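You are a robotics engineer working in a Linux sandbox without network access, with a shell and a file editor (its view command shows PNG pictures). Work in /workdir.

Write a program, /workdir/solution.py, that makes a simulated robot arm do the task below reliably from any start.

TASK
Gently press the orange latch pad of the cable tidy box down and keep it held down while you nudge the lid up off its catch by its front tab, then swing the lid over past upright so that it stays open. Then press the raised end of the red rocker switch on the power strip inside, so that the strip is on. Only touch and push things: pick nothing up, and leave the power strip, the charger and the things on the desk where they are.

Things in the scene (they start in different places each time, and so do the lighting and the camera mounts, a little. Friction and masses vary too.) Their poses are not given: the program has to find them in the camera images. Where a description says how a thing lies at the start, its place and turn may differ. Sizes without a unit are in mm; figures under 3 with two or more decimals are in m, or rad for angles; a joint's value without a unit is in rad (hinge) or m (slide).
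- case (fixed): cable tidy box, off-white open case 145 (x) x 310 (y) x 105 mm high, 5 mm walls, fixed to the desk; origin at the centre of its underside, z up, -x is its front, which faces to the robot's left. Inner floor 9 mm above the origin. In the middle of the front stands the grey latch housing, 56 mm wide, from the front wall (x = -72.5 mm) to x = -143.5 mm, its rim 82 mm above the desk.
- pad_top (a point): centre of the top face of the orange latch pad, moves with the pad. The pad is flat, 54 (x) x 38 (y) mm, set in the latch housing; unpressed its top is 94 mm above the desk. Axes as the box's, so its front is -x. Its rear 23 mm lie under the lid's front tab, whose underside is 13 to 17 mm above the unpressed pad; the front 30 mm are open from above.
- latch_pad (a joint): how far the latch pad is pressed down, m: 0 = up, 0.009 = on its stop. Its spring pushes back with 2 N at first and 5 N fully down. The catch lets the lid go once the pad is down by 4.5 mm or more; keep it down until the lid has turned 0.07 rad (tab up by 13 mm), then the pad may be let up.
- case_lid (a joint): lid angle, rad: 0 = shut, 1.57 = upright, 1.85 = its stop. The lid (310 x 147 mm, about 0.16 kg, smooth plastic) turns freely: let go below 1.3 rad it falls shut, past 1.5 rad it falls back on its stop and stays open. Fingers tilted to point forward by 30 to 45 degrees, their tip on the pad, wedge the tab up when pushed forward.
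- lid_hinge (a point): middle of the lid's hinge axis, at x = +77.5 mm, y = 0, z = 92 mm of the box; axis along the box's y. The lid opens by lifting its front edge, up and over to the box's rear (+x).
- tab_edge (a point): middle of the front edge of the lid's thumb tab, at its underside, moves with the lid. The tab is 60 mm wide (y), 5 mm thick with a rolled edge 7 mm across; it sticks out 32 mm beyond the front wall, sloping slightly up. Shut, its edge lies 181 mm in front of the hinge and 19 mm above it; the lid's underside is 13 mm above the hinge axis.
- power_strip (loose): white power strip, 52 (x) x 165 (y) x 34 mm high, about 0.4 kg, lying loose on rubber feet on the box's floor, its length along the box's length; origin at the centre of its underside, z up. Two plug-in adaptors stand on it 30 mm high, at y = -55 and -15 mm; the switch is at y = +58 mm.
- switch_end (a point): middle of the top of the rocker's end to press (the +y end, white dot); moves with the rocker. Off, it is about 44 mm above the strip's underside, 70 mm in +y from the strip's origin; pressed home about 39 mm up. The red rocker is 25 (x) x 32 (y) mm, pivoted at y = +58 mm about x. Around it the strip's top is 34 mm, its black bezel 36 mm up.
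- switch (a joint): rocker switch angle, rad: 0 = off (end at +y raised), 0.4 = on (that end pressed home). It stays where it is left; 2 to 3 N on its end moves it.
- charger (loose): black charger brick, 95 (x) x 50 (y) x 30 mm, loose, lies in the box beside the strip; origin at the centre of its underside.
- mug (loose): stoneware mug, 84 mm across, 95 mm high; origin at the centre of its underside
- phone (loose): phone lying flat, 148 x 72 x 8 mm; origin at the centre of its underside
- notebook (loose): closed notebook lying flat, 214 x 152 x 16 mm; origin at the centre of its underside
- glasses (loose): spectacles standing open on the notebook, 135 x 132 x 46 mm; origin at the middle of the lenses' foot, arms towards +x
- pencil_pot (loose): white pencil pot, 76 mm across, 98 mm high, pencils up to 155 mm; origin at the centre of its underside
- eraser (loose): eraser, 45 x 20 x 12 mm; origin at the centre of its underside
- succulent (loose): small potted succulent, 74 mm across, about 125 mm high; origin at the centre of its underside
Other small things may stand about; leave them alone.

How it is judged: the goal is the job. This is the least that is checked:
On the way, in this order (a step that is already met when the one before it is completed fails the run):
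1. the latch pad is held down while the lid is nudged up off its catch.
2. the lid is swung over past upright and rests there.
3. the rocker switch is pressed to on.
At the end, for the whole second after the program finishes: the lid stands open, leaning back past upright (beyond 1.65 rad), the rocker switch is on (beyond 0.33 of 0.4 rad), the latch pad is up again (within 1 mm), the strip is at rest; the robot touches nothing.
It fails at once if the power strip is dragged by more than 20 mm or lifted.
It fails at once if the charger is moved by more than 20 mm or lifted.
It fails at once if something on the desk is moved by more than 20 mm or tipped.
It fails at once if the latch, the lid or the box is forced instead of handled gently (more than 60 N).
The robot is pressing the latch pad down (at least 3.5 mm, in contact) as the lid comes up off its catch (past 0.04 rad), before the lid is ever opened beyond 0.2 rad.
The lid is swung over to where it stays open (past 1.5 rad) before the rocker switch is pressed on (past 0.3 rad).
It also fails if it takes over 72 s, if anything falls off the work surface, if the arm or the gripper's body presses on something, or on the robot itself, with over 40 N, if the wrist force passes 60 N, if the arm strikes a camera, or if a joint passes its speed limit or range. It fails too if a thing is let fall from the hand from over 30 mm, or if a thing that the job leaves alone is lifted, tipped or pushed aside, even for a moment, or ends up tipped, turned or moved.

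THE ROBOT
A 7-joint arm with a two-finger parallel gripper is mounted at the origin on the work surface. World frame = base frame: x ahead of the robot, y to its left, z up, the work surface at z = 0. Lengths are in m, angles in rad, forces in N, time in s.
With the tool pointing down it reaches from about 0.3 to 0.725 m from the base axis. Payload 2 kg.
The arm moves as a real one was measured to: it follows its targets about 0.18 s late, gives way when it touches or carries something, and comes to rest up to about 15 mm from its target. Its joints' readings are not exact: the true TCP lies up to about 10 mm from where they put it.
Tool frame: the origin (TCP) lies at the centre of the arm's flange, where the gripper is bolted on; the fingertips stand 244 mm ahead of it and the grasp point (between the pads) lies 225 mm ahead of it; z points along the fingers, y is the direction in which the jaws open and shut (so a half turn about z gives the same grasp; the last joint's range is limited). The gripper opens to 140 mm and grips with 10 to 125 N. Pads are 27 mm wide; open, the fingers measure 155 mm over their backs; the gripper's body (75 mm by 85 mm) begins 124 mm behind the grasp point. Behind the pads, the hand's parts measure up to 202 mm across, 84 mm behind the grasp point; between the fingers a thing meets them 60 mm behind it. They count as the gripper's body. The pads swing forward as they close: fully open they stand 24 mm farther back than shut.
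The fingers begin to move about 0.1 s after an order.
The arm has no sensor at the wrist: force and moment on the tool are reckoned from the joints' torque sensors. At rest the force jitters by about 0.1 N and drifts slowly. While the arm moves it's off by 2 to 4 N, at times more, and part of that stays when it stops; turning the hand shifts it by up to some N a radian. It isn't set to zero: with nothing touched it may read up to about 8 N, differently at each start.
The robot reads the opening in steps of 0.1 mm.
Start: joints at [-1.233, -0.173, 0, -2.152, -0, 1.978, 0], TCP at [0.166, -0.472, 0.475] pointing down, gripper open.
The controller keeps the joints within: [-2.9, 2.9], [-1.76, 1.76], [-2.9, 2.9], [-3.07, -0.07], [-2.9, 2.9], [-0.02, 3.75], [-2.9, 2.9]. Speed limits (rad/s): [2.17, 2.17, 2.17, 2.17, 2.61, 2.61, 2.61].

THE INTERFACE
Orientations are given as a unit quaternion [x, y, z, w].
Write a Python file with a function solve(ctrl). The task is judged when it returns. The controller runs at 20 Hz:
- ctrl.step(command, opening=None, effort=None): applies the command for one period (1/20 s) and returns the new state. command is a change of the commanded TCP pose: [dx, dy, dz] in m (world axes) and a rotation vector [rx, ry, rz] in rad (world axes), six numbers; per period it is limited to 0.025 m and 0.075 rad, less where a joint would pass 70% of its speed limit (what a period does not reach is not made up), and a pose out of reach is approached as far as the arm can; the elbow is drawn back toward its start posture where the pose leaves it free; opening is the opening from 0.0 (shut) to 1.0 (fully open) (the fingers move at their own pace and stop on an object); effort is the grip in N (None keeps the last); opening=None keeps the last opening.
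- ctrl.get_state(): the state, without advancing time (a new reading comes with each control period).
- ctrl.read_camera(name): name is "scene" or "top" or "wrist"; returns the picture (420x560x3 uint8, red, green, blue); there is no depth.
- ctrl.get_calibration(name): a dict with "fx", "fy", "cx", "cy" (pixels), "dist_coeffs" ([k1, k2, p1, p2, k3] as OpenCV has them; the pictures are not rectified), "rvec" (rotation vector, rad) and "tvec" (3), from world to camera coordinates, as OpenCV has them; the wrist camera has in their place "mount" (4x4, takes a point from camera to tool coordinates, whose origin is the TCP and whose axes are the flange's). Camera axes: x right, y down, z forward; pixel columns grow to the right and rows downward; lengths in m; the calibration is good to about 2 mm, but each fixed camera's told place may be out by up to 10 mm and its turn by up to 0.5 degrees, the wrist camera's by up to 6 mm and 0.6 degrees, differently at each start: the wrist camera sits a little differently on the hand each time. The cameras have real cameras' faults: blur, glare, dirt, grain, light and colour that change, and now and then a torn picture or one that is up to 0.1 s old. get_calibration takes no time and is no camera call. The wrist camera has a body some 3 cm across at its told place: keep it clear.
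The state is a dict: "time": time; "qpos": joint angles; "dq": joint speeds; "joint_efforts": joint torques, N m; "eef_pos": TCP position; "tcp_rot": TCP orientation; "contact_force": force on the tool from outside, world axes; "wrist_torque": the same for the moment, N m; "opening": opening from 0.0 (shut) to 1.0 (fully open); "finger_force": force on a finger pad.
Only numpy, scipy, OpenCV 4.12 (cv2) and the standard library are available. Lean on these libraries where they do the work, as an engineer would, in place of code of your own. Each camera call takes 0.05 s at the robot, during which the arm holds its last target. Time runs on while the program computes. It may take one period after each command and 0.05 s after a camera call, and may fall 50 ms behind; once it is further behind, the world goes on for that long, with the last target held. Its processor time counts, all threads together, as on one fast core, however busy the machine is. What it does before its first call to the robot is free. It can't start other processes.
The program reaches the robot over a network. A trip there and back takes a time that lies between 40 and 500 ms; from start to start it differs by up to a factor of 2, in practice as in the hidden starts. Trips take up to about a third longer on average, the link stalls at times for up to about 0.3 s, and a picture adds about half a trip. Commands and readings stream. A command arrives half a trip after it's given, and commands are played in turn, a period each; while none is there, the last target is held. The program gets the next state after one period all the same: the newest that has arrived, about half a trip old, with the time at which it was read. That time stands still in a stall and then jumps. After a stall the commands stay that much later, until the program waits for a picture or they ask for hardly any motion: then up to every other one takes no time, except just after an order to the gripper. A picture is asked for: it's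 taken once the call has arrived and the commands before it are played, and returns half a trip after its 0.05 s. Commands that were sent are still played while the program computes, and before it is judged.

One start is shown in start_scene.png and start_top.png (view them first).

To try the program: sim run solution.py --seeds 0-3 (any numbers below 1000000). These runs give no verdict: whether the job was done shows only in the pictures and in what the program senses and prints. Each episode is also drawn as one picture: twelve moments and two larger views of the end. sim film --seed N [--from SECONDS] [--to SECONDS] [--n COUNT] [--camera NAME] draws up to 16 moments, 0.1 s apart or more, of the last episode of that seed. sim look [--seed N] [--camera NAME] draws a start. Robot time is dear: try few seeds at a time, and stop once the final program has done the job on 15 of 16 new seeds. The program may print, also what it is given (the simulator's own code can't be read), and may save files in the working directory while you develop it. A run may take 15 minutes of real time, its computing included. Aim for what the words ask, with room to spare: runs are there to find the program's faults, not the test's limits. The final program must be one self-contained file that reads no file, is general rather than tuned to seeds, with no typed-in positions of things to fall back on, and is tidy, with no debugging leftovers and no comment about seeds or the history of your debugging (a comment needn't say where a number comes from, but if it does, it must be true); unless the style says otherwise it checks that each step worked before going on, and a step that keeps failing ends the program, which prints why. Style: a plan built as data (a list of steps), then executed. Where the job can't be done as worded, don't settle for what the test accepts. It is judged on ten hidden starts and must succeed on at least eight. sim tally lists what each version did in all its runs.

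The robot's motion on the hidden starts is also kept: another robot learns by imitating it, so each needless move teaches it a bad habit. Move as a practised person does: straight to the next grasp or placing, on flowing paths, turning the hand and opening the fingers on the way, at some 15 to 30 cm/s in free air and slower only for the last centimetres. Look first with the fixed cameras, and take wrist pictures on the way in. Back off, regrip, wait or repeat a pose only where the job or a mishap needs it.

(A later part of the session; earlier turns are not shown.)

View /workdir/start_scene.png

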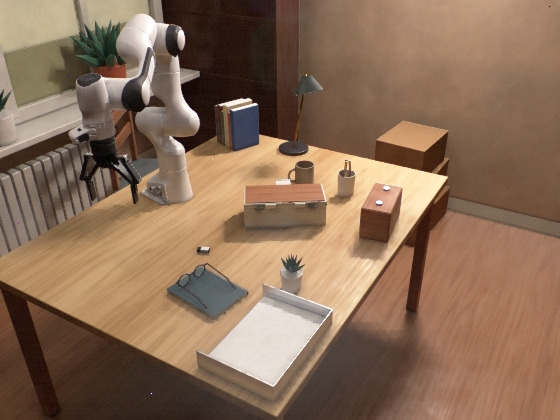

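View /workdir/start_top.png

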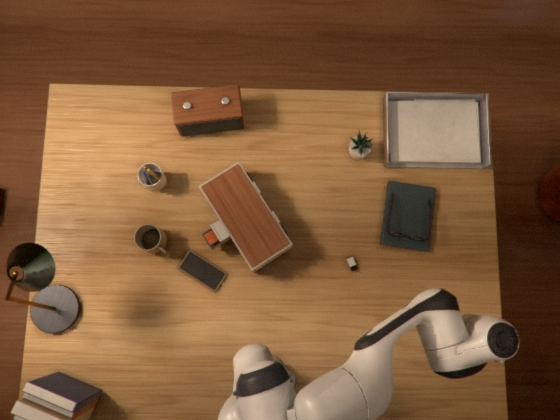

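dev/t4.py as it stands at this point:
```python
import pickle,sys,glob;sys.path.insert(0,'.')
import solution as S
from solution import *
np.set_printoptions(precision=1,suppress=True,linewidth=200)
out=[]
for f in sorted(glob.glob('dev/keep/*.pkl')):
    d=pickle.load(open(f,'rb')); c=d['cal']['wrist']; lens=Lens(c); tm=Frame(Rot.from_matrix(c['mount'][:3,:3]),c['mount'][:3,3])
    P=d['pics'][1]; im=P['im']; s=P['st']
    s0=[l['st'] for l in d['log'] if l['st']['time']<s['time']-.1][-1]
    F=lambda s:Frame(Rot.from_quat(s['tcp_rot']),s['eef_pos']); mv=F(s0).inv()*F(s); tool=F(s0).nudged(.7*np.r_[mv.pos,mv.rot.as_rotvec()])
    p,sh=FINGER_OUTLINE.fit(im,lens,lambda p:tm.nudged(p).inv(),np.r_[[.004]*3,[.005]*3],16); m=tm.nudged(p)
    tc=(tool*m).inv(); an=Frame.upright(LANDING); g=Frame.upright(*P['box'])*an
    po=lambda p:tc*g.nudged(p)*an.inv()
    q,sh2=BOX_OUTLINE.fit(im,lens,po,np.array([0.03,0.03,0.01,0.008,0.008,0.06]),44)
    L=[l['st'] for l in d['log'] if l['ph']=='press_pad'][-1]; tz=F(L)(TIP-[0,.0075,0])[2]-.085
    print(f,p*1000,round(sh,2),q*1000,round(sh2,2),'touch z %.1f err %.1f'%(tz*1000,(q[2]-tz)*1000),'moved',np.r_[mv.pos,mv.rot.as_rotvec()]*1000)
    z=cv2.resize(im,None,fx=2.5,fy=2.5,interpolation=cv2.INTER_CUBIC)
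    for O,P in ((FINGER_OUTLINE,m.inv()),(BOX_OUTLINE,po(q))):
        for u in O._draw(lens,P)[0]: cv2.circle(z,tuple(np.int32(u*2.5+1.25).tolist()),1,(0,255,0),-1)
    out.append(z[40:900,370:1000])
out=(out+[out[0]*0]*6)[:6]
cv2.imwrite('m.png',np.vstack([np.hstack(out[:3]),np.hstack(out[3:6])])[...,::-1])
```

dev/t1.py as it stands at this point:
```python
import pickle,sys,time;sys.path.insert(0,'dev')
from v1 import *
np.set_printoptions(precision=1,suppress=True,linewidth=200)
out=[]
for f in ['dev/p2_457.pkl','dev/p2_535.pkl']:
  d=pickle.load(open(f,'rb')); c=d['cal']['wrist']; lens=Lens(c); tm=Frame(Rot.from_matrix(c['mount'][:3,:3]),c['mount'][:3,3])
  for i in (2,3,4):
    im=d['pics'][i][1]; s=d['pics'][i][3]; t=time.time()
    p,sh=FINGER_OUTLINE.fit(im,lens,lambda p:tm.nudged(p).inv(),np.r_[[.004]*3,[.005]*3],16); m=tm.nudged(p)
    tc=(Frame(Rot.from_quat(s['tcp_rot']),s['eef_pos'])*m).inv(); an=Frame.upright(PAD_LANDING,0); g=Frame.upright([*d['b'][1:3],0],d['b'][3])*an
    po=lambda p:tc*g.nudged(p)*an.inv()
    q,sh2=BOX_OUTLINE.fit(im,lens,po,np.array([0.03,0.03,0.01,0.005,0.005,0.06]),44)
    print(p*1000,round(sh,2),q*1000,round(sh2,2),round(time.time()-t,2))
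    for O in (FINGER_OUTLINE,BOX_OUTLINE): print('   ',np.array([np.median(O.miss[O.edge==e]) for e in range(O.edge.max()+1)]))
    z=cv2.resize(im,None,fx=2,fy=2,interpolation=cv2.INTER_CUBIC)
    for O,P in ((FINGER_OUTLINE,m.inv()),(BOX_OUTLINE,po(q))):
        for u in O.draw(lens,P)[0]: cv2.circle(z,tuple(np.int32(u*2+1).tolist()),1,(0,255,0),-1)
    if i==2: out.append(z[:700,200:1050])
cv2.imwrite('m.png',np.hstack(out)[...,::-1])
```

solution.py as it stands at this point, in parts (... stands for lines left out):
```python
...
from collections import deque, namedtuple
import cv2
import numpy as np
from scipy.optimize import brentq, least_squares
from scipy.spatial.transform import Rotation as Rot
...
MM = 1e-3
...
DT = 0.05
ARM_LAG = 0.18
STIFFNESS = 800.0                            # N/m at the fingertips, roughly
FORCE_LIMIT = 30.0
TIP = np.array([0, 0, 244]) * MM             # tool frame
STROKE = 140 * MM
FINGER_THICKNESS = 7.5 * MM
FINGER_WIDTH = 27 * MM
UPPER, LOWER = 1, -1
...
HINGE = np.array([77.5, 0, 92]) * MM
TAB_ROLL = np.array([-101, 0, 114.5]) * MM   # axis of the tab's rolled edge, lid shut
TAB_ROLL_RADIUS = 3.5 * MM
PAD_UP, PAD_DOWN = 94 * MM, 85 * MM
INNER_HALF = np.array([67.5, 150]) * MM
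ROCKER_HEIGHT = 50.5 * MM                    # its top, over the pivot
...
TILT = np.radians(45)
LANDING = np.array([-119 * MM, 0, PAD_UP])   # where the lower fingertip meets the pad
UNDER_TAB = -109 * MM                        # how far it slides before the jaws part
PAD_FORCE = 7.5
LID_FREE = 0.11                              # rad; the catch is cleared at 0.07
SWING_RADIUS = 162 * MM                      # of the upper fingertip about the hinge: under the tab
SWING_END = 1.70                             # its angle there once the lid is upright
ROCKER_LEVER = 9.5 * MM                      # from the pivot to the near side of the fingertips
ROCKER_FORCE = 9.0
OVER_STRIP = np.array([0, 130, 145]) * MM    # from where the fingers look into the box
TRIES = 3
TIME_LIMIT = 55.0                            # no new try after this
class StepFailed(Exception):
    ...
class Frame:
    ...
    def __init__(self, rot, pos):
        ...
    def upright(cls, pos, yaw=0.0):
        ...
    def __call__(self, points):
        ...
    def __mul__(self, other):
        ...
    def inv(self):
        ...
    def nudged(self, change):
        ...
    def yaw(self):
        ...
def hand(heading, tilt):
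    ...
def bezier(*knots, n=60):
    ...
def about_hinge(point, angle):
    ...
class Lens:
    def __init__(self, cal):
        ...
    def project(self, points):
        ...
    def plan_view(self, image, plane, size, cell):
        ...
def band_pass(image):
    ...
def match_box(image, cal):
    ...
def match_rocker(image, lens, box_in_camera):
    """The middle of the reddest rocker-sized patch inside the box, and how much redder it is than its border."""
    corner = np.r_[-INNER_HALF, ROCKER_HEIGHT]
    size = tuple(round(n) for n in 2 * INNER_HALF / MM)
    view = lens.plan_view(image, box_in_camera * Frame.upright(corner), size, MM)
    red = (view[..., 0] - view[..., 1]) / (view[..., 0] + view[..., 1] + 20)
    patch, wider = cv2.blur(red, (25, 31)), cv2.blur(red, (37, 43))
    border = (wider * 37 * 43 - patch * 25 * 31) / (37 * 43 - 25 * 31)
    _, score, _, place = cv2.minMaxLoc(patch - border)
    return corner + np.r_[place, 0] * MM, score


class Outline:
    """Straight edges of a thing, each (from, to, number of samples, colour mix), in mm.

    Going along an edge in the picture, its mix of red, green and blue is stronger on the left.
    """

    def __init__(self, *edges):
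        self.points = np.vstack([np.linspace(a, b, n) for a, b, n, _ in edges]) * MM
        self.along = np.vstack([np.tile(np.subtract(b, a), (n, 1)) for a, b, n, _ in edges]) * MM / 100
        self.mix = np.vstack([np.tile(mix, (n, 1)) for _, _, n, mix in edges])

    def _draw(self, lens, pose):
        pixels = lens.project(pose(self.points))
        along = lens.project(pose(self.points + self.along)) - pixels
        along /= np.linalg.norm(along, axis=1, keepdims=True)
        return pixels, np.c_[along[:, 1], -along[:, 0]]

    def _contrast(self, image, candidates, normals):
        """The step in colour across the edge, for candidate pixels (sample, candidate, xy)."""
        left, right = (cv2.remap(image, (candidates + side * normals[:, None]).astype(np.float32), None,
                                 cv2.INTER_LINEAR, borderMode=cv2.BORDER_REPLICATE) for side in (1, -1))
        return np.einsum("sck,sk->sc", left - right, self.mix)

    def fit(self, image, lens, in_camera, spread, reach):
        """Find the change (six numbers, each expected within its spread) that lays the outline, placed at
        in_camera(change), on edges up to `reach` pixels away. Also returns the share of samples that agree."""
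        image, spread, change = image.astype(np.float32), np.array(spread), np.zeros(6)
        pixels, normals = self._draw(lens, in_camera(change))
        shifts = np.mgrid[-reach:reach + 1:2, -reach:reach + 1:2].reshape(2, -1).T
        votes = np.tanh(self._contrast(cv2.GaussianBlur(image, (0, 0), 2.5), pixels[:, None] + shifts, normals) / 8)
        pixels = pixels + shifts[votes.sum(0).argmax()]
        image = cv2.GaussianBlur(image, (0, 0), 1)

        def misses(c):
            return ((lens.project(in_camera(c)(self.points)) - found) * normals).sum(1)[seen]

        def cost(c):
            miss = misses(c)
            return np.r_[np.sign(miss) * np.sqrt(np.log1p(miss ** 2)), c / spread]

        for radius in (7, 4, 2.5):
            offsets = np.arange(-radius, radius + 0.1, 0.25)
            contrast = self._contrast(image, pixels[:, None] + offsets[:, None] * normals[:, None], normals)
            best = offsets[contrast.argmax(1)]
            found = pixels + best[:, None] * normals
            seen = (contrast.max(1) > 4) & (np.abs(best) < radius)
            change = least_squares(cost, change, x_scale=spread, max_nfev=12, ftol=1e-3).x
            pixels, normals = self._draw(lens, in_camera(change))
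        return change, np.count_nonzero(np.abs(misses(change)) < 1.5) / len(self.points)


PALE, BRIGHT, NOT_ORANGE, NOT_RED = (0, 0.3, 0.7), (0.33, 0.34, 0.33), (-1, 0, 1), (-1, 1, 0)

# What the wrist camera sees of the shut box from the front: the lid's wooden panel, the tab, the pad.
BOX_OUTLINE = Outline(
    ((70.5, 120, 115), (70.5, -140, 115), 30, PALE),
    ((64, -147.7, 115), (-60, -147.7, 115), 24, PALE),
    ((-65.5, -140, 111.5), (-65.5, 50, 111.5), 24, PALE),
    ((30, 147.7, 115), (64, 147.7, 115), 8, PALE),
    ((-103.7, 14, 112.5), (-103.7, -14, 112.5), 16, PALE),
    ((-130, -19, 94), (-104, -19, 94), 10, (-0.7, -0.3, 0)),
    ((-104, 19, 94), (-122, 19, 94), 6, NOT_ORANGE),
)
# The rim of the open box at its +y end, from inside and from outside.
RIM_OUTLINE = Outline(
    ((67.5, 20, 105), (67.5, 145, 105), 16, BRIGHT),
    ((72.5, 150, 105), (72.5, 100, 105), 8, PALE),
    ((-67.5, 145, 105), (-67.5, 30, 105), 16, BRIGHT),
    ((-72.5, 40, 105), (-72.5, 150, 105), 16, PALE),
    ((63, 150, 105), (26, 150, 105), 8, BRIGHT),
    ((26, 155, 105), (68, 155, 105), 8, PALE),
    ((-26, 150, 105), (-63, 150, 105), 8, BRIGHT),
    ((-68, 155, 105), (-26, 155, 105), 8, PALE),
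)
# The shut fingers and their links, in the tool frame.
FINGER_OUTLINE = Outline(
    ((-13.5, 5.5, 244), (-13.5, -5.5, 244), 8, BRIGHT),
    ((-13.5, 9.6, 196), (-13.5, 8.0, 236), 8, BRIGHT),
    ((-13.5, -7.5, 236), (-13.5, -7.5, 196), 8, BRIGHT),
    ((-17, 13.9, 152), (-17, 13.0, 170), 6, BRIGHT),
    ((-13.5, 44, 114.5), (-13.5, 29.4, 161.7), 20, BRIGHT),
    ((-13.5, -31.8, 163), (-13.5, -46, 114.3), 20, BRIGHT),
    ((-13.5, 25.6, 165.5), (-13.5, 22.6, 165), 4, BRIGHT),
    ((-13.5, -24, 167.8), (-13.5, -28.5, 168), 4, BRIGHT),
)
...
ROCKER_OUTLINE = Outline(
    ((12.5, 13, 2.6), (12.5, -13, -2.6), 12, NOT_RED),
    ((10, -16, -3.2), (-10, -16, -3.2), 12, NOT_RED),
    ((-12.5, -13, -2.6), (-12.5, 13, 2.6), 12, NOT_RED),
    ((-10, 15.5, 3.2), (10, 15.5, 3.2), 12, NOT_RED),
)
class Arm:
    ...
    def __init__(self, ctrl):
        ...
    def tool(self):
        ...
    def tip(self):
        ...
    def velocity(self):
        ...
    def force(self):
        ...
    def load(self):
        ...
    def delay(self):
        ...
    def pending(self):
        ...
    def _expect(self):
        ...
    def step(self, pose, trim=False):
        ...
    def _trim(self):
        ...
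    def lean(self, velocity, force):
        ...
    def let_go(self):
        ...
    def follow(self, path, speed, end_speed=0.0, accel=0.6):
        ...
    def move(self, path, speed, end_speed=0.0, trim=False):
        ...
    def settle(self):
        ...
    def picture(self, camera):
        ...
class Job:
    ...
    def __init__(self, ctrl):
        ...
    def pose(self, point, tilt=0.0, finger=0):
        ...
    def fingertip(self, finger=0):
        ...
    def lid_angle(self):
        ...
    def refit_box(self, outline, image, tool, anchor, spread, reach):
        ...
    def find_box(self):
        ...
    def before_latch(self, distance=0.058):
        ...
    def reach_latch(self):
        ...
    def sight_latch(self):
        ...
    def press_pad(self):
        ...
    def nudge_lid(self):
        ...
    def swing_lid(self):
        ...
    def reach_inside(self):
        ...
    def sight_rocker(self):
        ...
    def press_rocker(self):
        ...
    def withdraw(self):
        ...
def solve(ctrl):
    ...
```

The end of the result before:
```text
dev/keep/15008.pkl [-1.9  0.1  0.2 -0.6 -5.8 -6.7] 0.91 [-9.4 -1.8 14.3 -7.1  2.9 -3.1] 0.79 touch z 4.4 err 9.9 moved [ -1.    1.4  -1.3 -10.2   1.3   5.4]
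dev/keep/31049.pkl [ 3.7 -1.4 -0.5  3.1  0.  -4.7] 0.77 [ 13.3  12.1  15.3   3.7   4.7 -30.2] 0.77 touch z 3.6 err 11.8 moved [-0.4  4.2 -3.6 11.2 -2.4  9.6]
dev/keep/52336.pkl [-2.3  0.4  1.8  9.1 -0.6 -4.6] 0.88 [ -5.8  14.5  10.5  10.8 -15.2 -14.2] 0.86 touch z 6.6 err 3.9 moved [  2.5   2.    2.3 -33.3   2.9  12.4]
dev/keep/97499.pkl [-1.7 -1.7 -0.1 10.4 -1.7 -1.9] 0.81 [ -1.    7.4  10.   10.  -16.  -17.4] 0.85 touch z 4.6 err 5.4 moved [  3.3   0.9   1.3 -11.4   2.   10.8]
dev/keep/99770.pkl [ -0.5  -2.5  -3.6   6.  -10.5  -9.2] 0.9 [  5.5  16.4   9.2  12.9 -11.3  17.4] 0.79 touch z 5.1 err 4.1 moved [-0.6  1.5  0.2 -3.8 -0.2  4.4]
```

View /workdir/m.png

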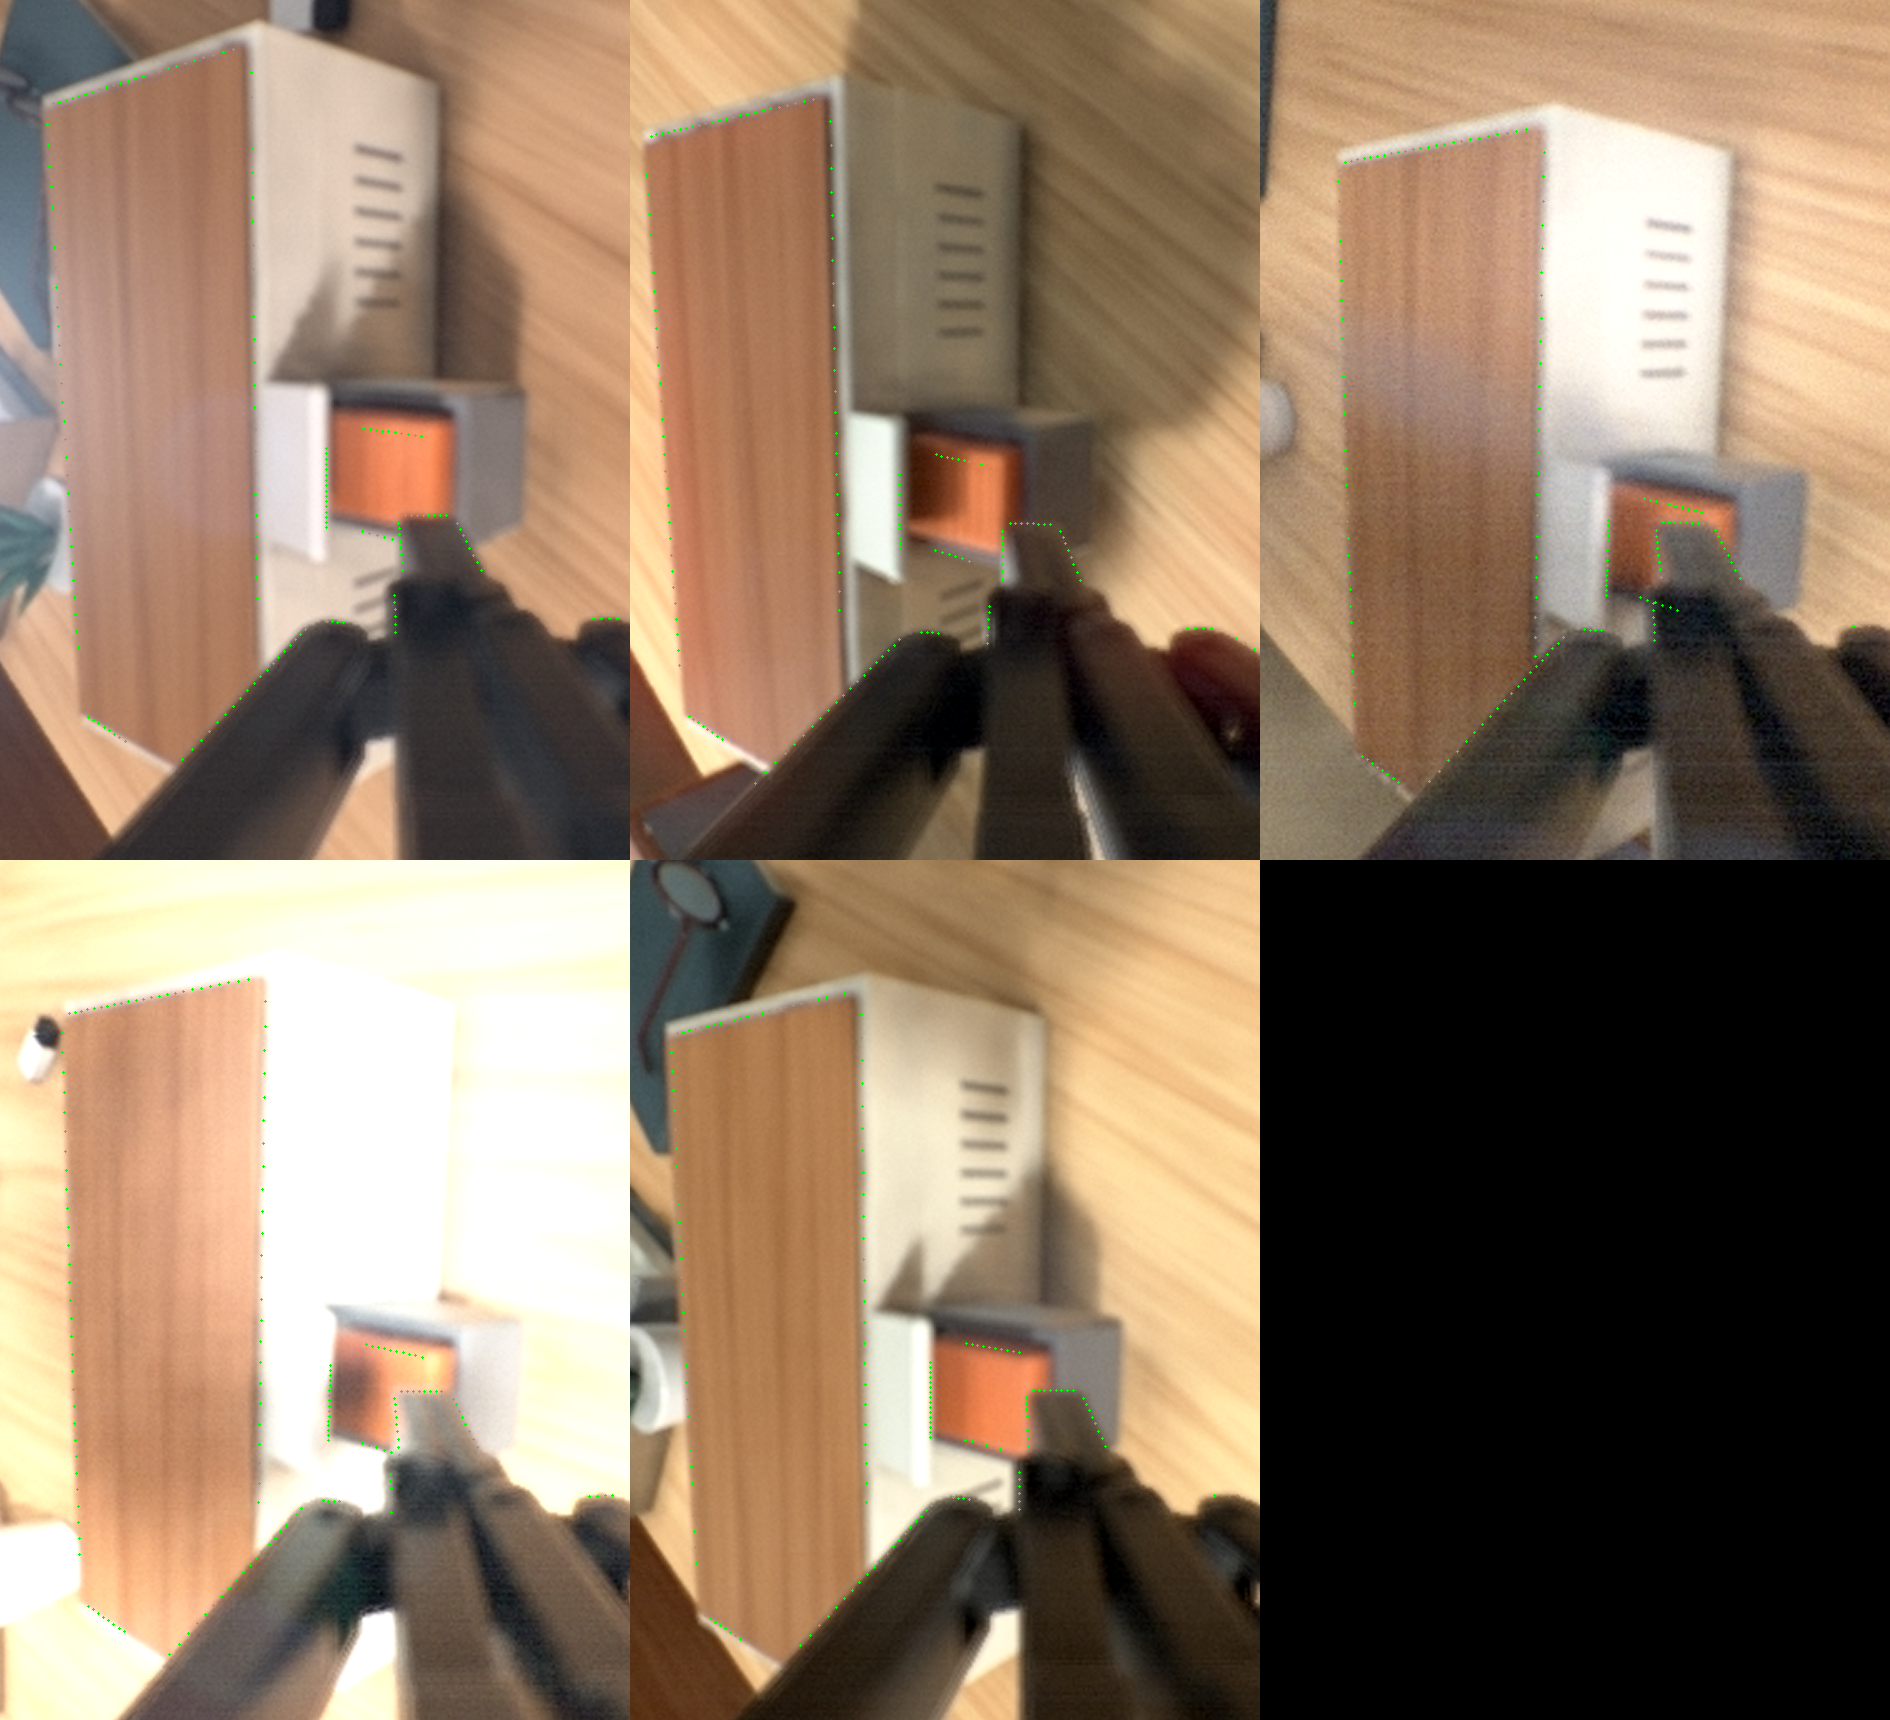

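```bash
cd /workdir; python3 - <<'E'
s=open('solution.py').read()
a=s.index("        def misses(c):"); b=s.index("PALE, BRIGHT")
s=s[:a]+'''        def misses(c):
            return ((lens.project(in_camera(c)(self.points)) - found) * normals).sum(1)[seen]

        for radius in (9, 6, 4, 2.5):
            offsets = np.arange(-radius, radius + 0.1, 0.25)
            contrast = self._contrast(image, pixels[:, None] + offsets[:, None] * normals[:, None], normals)
            best = offsets[contrast.argmax(1)]
            found = pixels + best[:, None] * normals
            seen = (contrast.max(1) > 4) & (np.abs(best) < radius)
            change = least_squares(lambda c: np.r_[misses(c), 2 * c / spread], change, x_scale=spread,
                                   loss="soft_l1" if radius > 4 else "cauchy", f_scale=2, max_nfev=20, ftol=1e-3).x
            pixels, normals = self._draw(lens, in_camera(change))
        self.dbg = (found, normals, seen, misses(change))  # DEV
        return change, np.count_nonzero(np.abs(misses(change)) < 1.5) / len(self.points)


'''+s[b:]
s=s.replace("        self.mix = np","        self.edge = np.concatenate([np.full(e[2], i) for i, e in enumerate(edges)])  # DEV\n        self.mix = np")
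open('solution.py','w').write(s)
s=open('dev/t4.py').read()
s=s.replace("    z=cv2.resize","""    for O in (FINGER_OUTLINE,BOX_OUTLINE):
        fo,no,se,mi=O.dbg; print('     ',np.array([np.median(mi[O.edge[se]==e]) if (O.edge[se]==e).any() else np.nan for e in range(O.edge.max()+1)]))
    z=cv2.resize""")
open('dev/t4.py','w').write(s)
E
time python3 dev/t4.py
```

View /workdir/m.png

```text
dev/keep/15008.pkl [-1.6  0.1  0.4 -0.7 -7.2 -4.9] 0.92 [-9.6 -2.  14.6 -3.5  2.9 -3.9] 0.8 touch z 4.4 err 10.1 moved [ -1.    1.4  -1.3 -10.2   1.3   5.4]
      [ 0.3  0.  -0.6  nan -0.3  0.1 -0.5  0.2]
      [-0.5  0.2 -0.1  0.5 -0.   nan  0.8]
dev/keep/31049.pkl [ 3.7  0.3 -2.7 16.8 -0.4 -3.1] 0.78 [ 20.9  -0.9   6.9  27.3 -24.7  13.6] 0.8 touch z 3.6 err 3.4 moved [-0.4  4.2 -3.6 11.2 -2.4  9.6]
      [ 1.7  1.6 -0.9  0.1 -0.3  0.  -0.6 -0. ]
      [-0.  -0.1 -1.  -0.9 -1.4 -0.5 -1.5]
dev/keep/52336.pkl [-2.1  0.5  1.  10.1 -2.  -4. ] 0.88 [  3.8   5.5   0.4  48.  -49.7  32.6] 0.9 touch z 6.6 err -6.1 moved [  2.5   2.    2.3 -33.3   2.9  12.4]
      [ 0.3  2.3 -0.2  0.5 -0.3  0.1 -0.1  0.3]
      [ 0.1  0.1 -0.2 -0.8 -0.3  0.7  nan]
dev/keep/97499.pkl [-1.6 -1.4 -0.4 12.5 -2.1 -1.1] 0.82 [  8.3  -2.3  -0.   48.  -48.4  30.5] 0.83 touch z 4.6 err -4.6 moved [  3.3   0.9   1.3 -11.4   2.   10.8]
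      [ 0.7  2.8 -0.7 -1.9 -0.3  0.2 -0.6  0. ]
      [ 0.2  0.   0.2 -0.6  0.4  0.6 -0.8]
dev/keep/99770.pkl [  1.3  -2.8  -3.6   5.4 -18.8  -1.7] 0.9 [ 13.5   8.3   3.2  54.5 -35.   53.9] 0.86 touch z 5.1 err -1.9 moved [-0.6  1.5  0.2 -3.8 -0.2  4.4]
      [ 0.4  0.8 -0.3 -1.8 -0.   0.2 -1.5  0.4]
      [ 0.2 -0.2  0.3 -0.3  0.3  0.2  nan]

real	0m1.102s
user	0m1.517s
sys	0m0.131s
```

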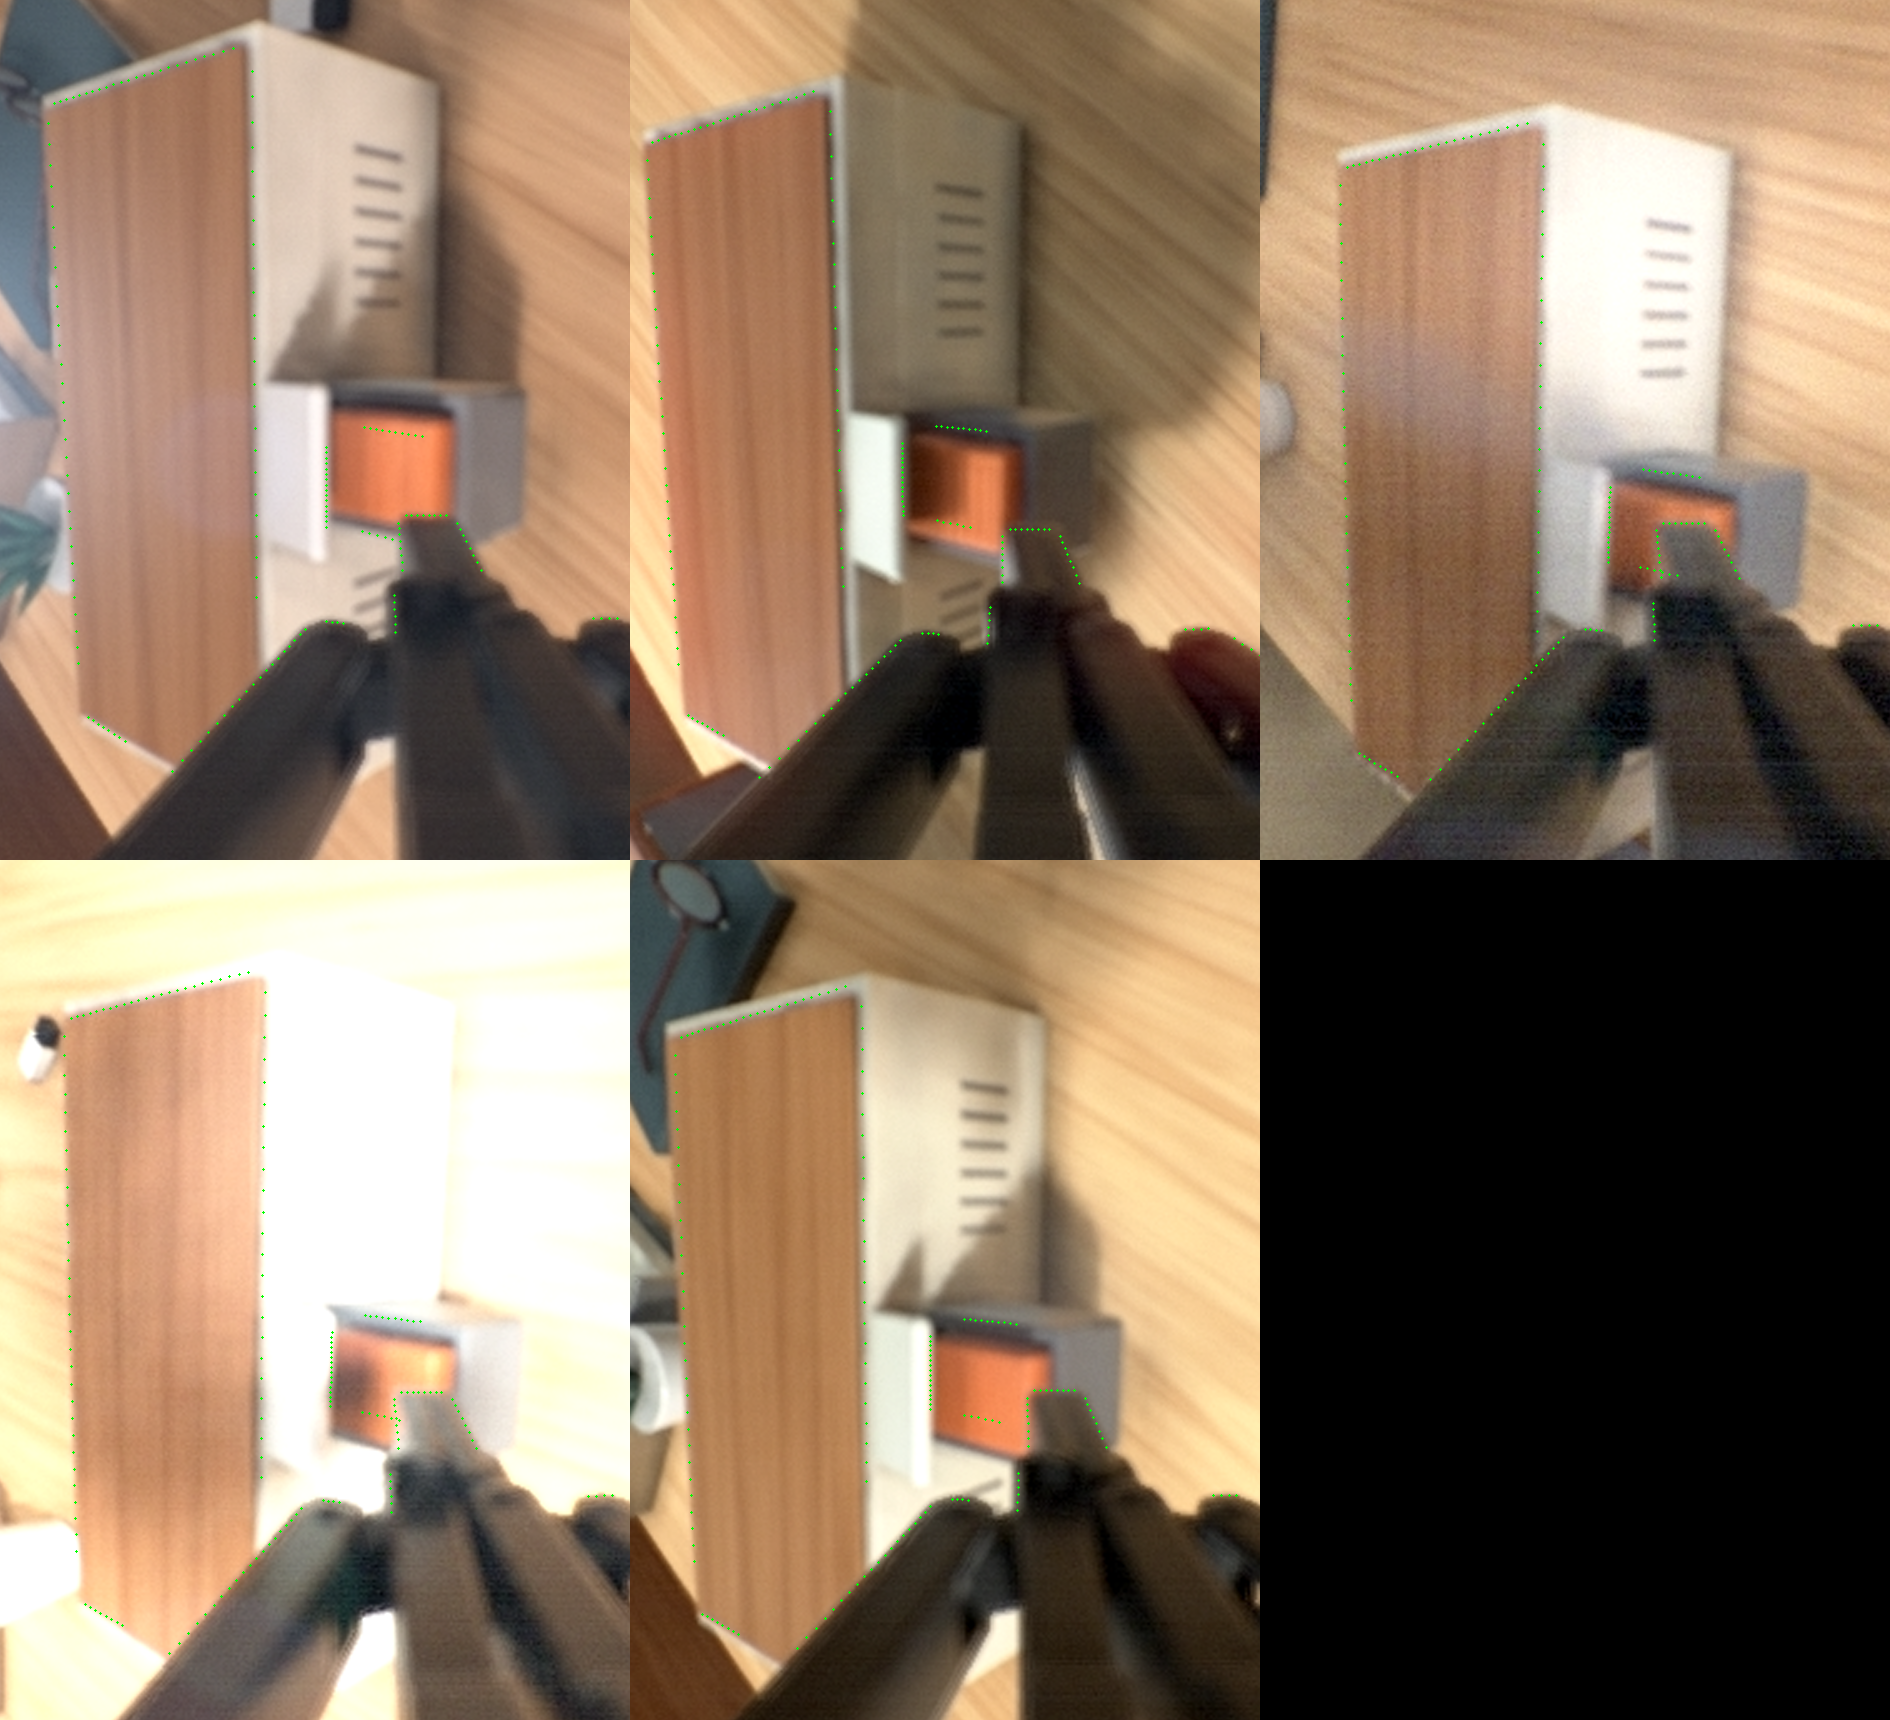

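```bash
cd /workdir; python3 - <<'E'
s=open('solution.py').read()
a=s.index("            change = least_squares"); b=s.index("            pixels, normals = self._draw(lens, in_camera(change))\n        self.dbg")
s=s[:a]+'''            weights = 0.5 / np.hypot(1, 3 * best[seen] / radius)
            change = least_squares(lambda c: np.r_[weights * misses(c), c / spread], change, x_scale=spread,
                                   max_nfev=2).x
'''+s[b:]
s=s.replace("(9, 6, 4, 2.5)","(9, 7, 5, 4, 3, 3)").replace("max_nfev=2).x",'method="lm", ftol=1e-3).x')
s=s.replace("PALE, BRIGHT, NOT_ORANGE, NOT_RED = (0, 0.3, 0.7), (0.33, 0.34, 0.33), (-1, 0, 1), (-1, 1, 0)","PALE, BRIGHT, ORANGE, NOT_RED = (0, 0.3, 0.7), (0.33, 0.34, 0.33), (1, 0, -0.6), (-1, 1, 0)")
s=s.replace("((-130, -19, 94), (-104, -19, 94), 10, (-0.7, -0.3, 0))","((-130, -19, 92), (-96, -19, 92), 12, ORANGE)").replace("((-104, 19, 94), (-122, 19, 94), 6, NOT_ORANGE)","((-94, 19, 94), (-112, 19, 94), 8, ORANGE)")
import re
a=s.index("RIM_OUTLINE = "); b=s.index("# The shut fingers and")
s=s[:a]+re.sub(r"\((\([^()]*\)), (\([^()]*\)),",r"(\2, \1,",s[a:b])+s[b:]
open('solution.py','w').write(s)
E
time python3 dev/t4.py
```

View /workdir/m.png

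```text
dev/keep/15008.pkl [-2.   0.   0.2 -0.5 -3.4 -3.1] 0.87 [-6.7 -6.4 10.3  8.2 -3.8 17. ] 0.89 touch z 4.4 err 5.9 moved [ -1.    1.4  -1.3 -10.2   1.3   5.4]
      [ 0.2  0.8 -1.1 -2.8 -0.1  0.  -0.7  0.4]
      [-0.4  0.  -0.2 -0.2 -0.1  0.  -0.3]
dev/keep/31049.pkl [ 3.8 -1.7 -0.4  1.1  0.3 -2.2] 0.77 [15.3  8.5 11.5 12.1 -7.7 -5.9] 0.8 touch z 3.6 err 7.9 moved [-0.4  4.2 -3.6 11.2 -2.4  9.6]
      [ 2.3  1.7 -0.3  0.1 -0.1  0.3 -0.5  0.4]
      [-0.3  0.2 -1.3 -0.2 -1.7  1.3 -0.3]
dev/keep/52336.pkl [-2.  -0.3  1.7  4.7 -0.8 -1.1] 0.86 [ -5.1  12.6   9.3  17.6 -15.2   2.5] 0.91 touch z 6.6 err 2.7 moved [  2.5   2.    2.3 -33.3   2.9  12.4]
      [ 1.1  2.6 -0.2  0.6 -0.5 -0.  -0.2  0.5]
      [-0.4  0.2 -0.7 -0.5 -0.1  1.1 -0.4]
dev/keep/97499.pkl [-1.7 -2.6  1.   3.4  0.1 -0.2] 0.74 [  0.2   6.1   7.8  18.6 -14.5   3.1] 0.93 touch z 4.6 err 3.2 moved [  3.3   0.9   1.3 -11.4   2.   10.8]
      [ 2.1  nan -0.5 -1.4 -0.2  0.  -0.5  0.3]
      [-0.8  0.2 -0.1 -0.5 -0.3  1.  -0. ]
dev/keep/99770.pkl [-0.5 -3.1 -0.8  2.  -3.9 -2.7] 0.78 [ 5.3 18.7  6.6  9.8 -4.4 10.4] 0.89 touch z 5.1 err 1.5 moved [-0.6  1.5  0.2 -3.8 -0.2  4.4]
      [ 0.9  2.9 -1.5 -1.  -0.1  0.2 -2.  -0. ]
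      [-0.5  0.  -0.  -0.3  0.  -0.2 -1. ]

real	0m1.203s
user	0m1.528s
sys	0m0.180s
```

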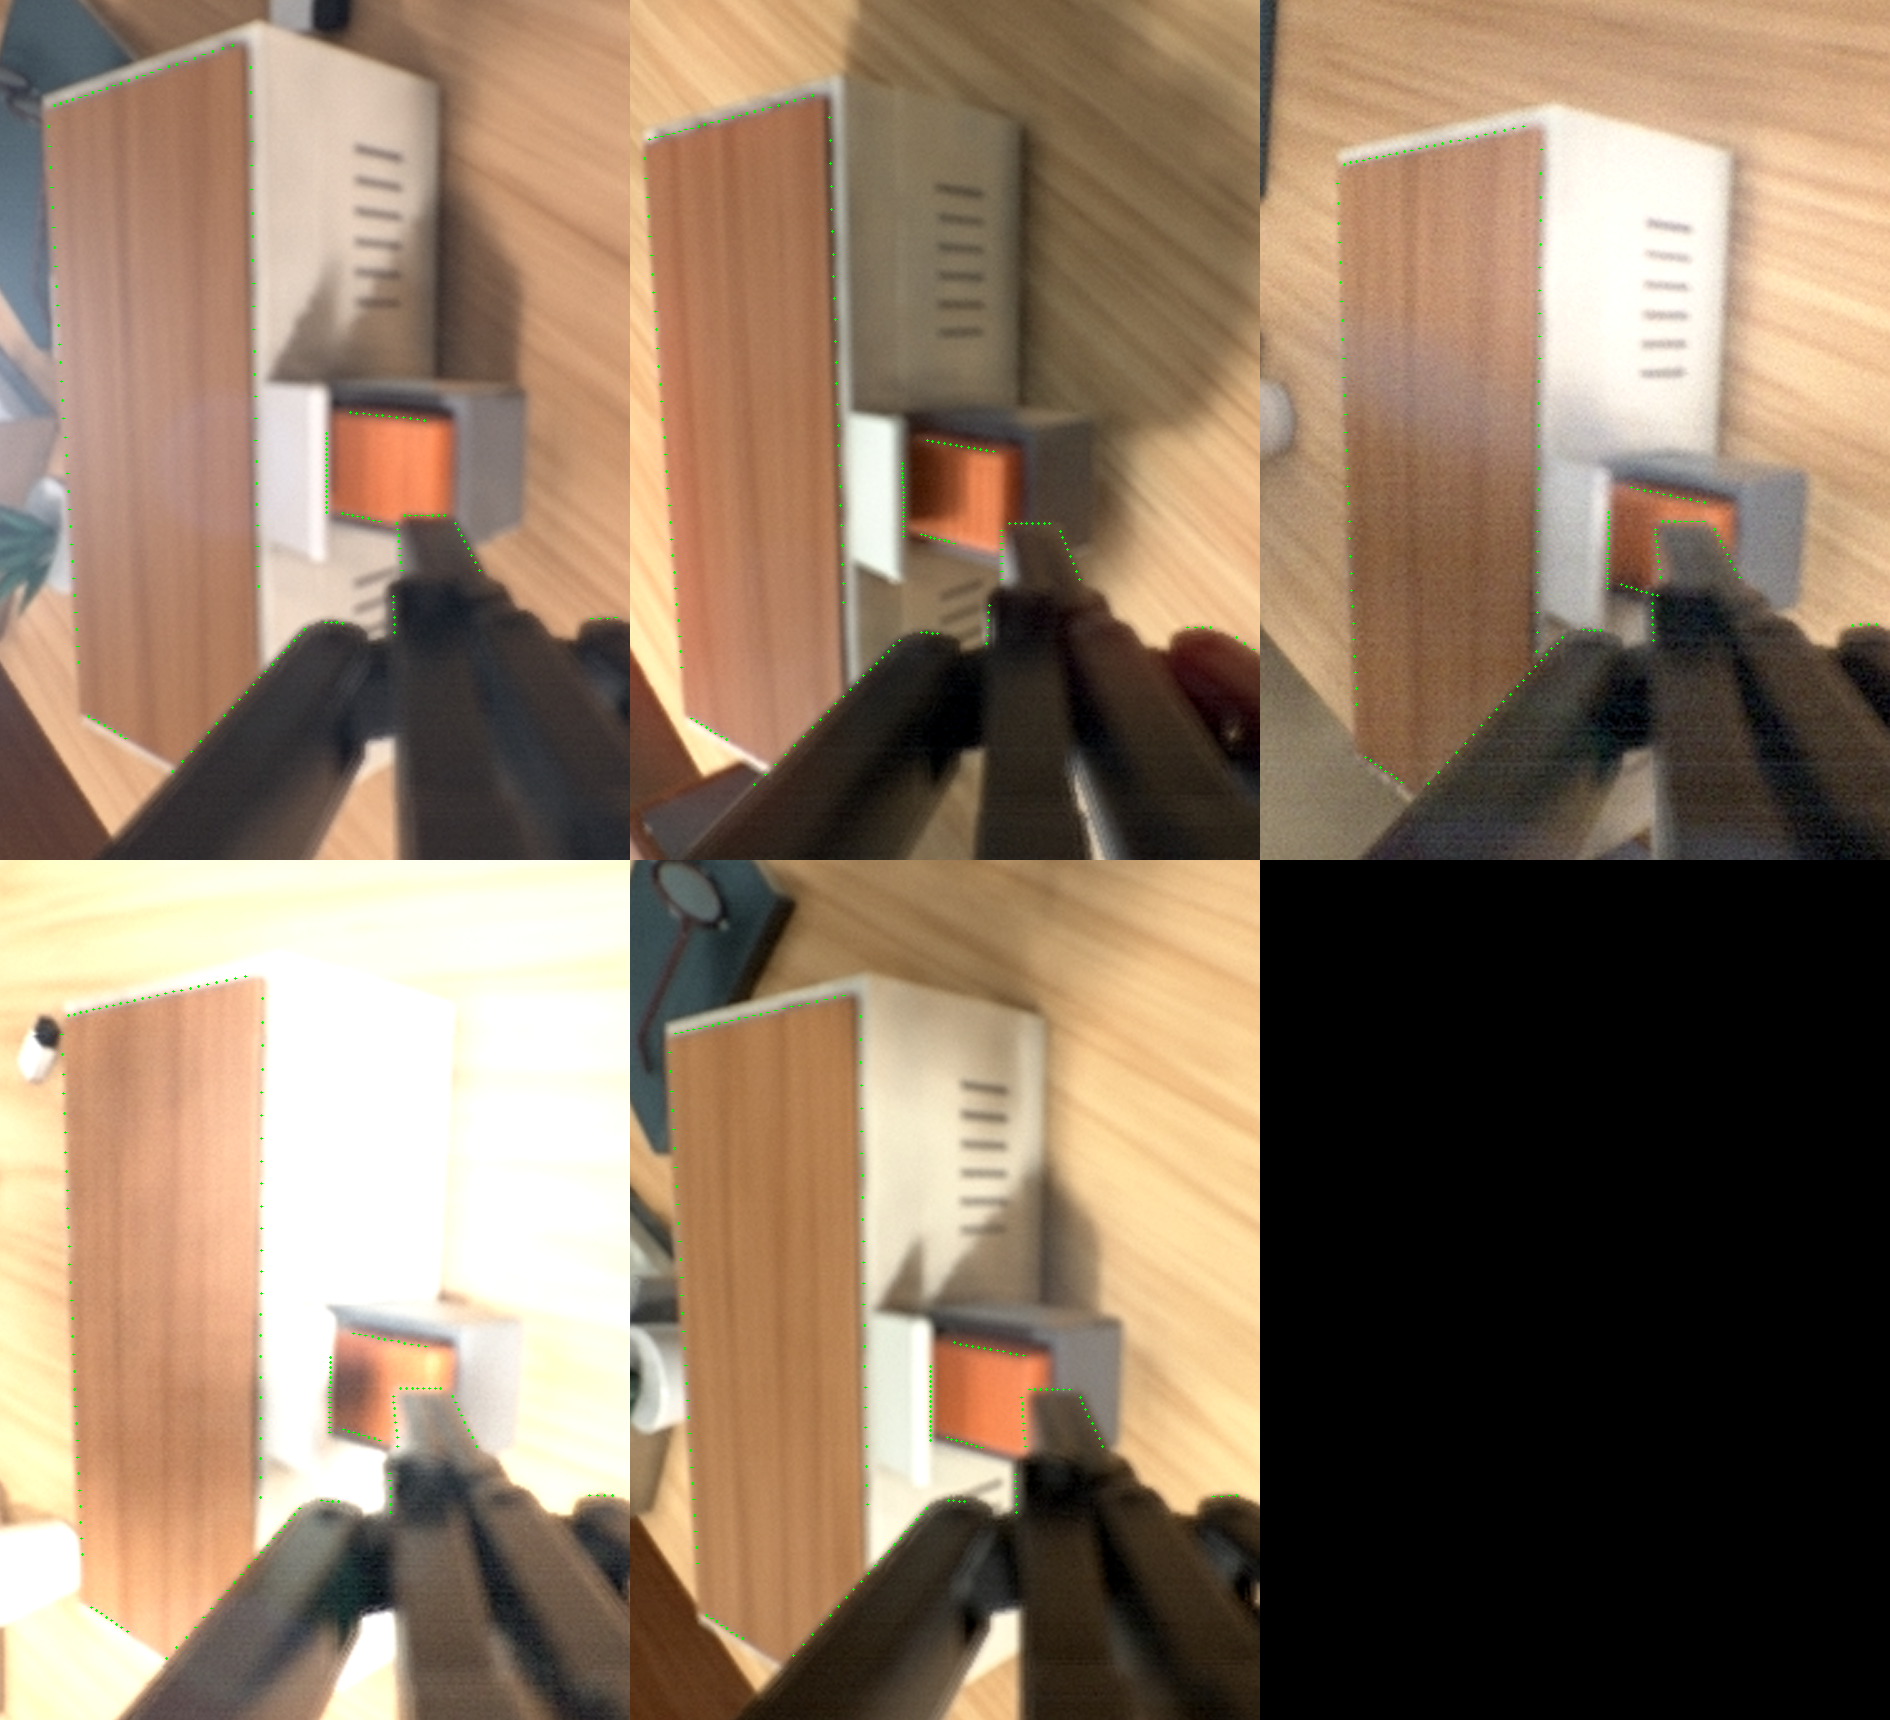

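```bash
cd /workdir; cat > dev/t5.py <<'E'
import pickle,sys,glob;sys.path.insert(0,'.')
from solution import *
np.set_printoptions(precision=1,suppress=True,linewidth=200)
DB=[];DF=[];an=Frame.upright(LANDING)
for f in sorted(glob.glob('dev/keep/*.pkl')):
    d=pickle.load(open(f,'rb')); c=d['cal']['wrist']; lens=Lens(c); tm=Frame(Rot.from_matrix(c['mount'][:3,:3]),c['mount'][:3,3])
    P=d['pics'][1]; im=P['im']; s=P['st']
    s0=[l['st'] for l in d['log'] if l['st']['time']<s['time']-.1][-1]
    F=lambda s:Frame(Rot.from_quat(s['tcp_rot']),s['eef_pos']); mv=F(s0).inv()*F(s); tool=F(s0).nudged(.7*np.r_[mv.pos,mv.rot.as_rotvec()])
    p,sh=FINGER_OUTLINE.fit(im,lens,lambda p:tm.nudged(p).inv(),np.r_[[.004]*3,[.005]*3],16); m=tm.nudged(p)
    DF.append((tm,p,*FINGER_OUTLINE.dbg[:3]))
    tc=(tool*m).inv(); g=Frame.upright(*P['box'])*an
    q,sh2=BOX_OUTLINE.fit(im,lens,lambda p:tc*g.nudged(p)*an.inv(),np.array([0.03,0.03,0.01,0.008,0.008,0.06]),44)
    L=[l['st'] for l in d['log'] if l['ph']=='press_pad'][-1]; tz=F(L)(TIP-[0,.0075,0])[2]-.085
    DB.append((tc,g,q,tz,*BOX_OUTLINE.dbg[:3]))
def pts(m):
    P=BOX_OUTLINE.points.copy(); e=BOX_OUTLINE.edge; m=m/1000
    P[e==0,0]+=m[0];P[e==1,1]+=m[1];P[e==2,0]+=m[2];P[e==3,1]+=m[3];P[e<4,2]+=m[4];P[e==5,1]+=m[5];P[e==6,1]-=m[5];return P
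def f(x):
    r=[x[:6]/4]
    for i,(tc,g,q,tz,fo,no,se) in enumerate(DB):
        p=x[6+6*i:12+6*i]/1000; mi=((lens.project((tc*g.nudged(p)*an.inv())(pts(x[:6])))-fo)*no).sum(1)[se]
        r+=[mi*.5,p/[.03,.03,.01,.008,.008,.06],[(p[2]-tz)/.001]]
    return np.concatenate(r)
r=least_squares(f,np.r_[np.zeros(6),np.concatenate([b[2]*1000 for b in DB])],loss='soft_l1'); print('rear x, near y, front x, far y, z, pad inset',r.x[:6]);print(np.c_[r.x[6:].reshape(-1,6),[b[3]*1000 for b in DB]])
O=FINGER_OUTLINE;nE=O.edge.max()+1
def f(x):
    r=[x[:nE]/3]
    for i,(tm,p,fo,no,se) in enumerate(DF):
        p=x[nE+6*i:nE+6+6*i]/1000; mi=(((lens.project(tm.nudged(p).inv()(O.points))-fo)*no).sum(1)-x[:nE][O.edge])[se]
        r+=[mi*.5,p/np.r_[[.003]*3,[.005]*3]]
    return np.concatenate(r)
r=least_squares(f,np.r_[np.zeros(nE),np.concatenate([b[1]*1000 for b in DF])],loss='soft_l1'); print(r.x[:nE]);print(r.x[nE:].reshape(-1,6))
E
python3 dev/t5.py
```

```text
rear x, near y, front x, far y, z, pad inset [ 1.9 -0.5 -2.9  4.1  2.8 -0.5]
[[ -1.8  -5.3   5.6   0.6   1.6   7.5   4.4]
 [ 21.6   9.5   6.3  11.2   0.3 -16.    3.6]
 [ -1.5  13.6   5.8  18.5  -5.2  -5.7   6.6]
 [  4.1   7.1   4.1  19.1  -4.8  -5.3   4.6]
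 [  8.1  19.5   4.3   9.5  14.5   2.9   5.1]]
[ 1.9  1.2  0.  -1.5 -0.8  1.5 -0.2  1.2]
[[-2.4 -0.5  1.4 -6.  -0.6  0.6]
 [ 2.9 -1.4 -0.8  2.1  3.3 -0.3]
 [-2.6 -0.3  1.9  2.8  1.   1. ]
 [-2.3 -2.3  0.5  4.7  1.8  2.9]
 [-1.  -3.3 -1.6 -0.7 -4.5 -1.3]]
```

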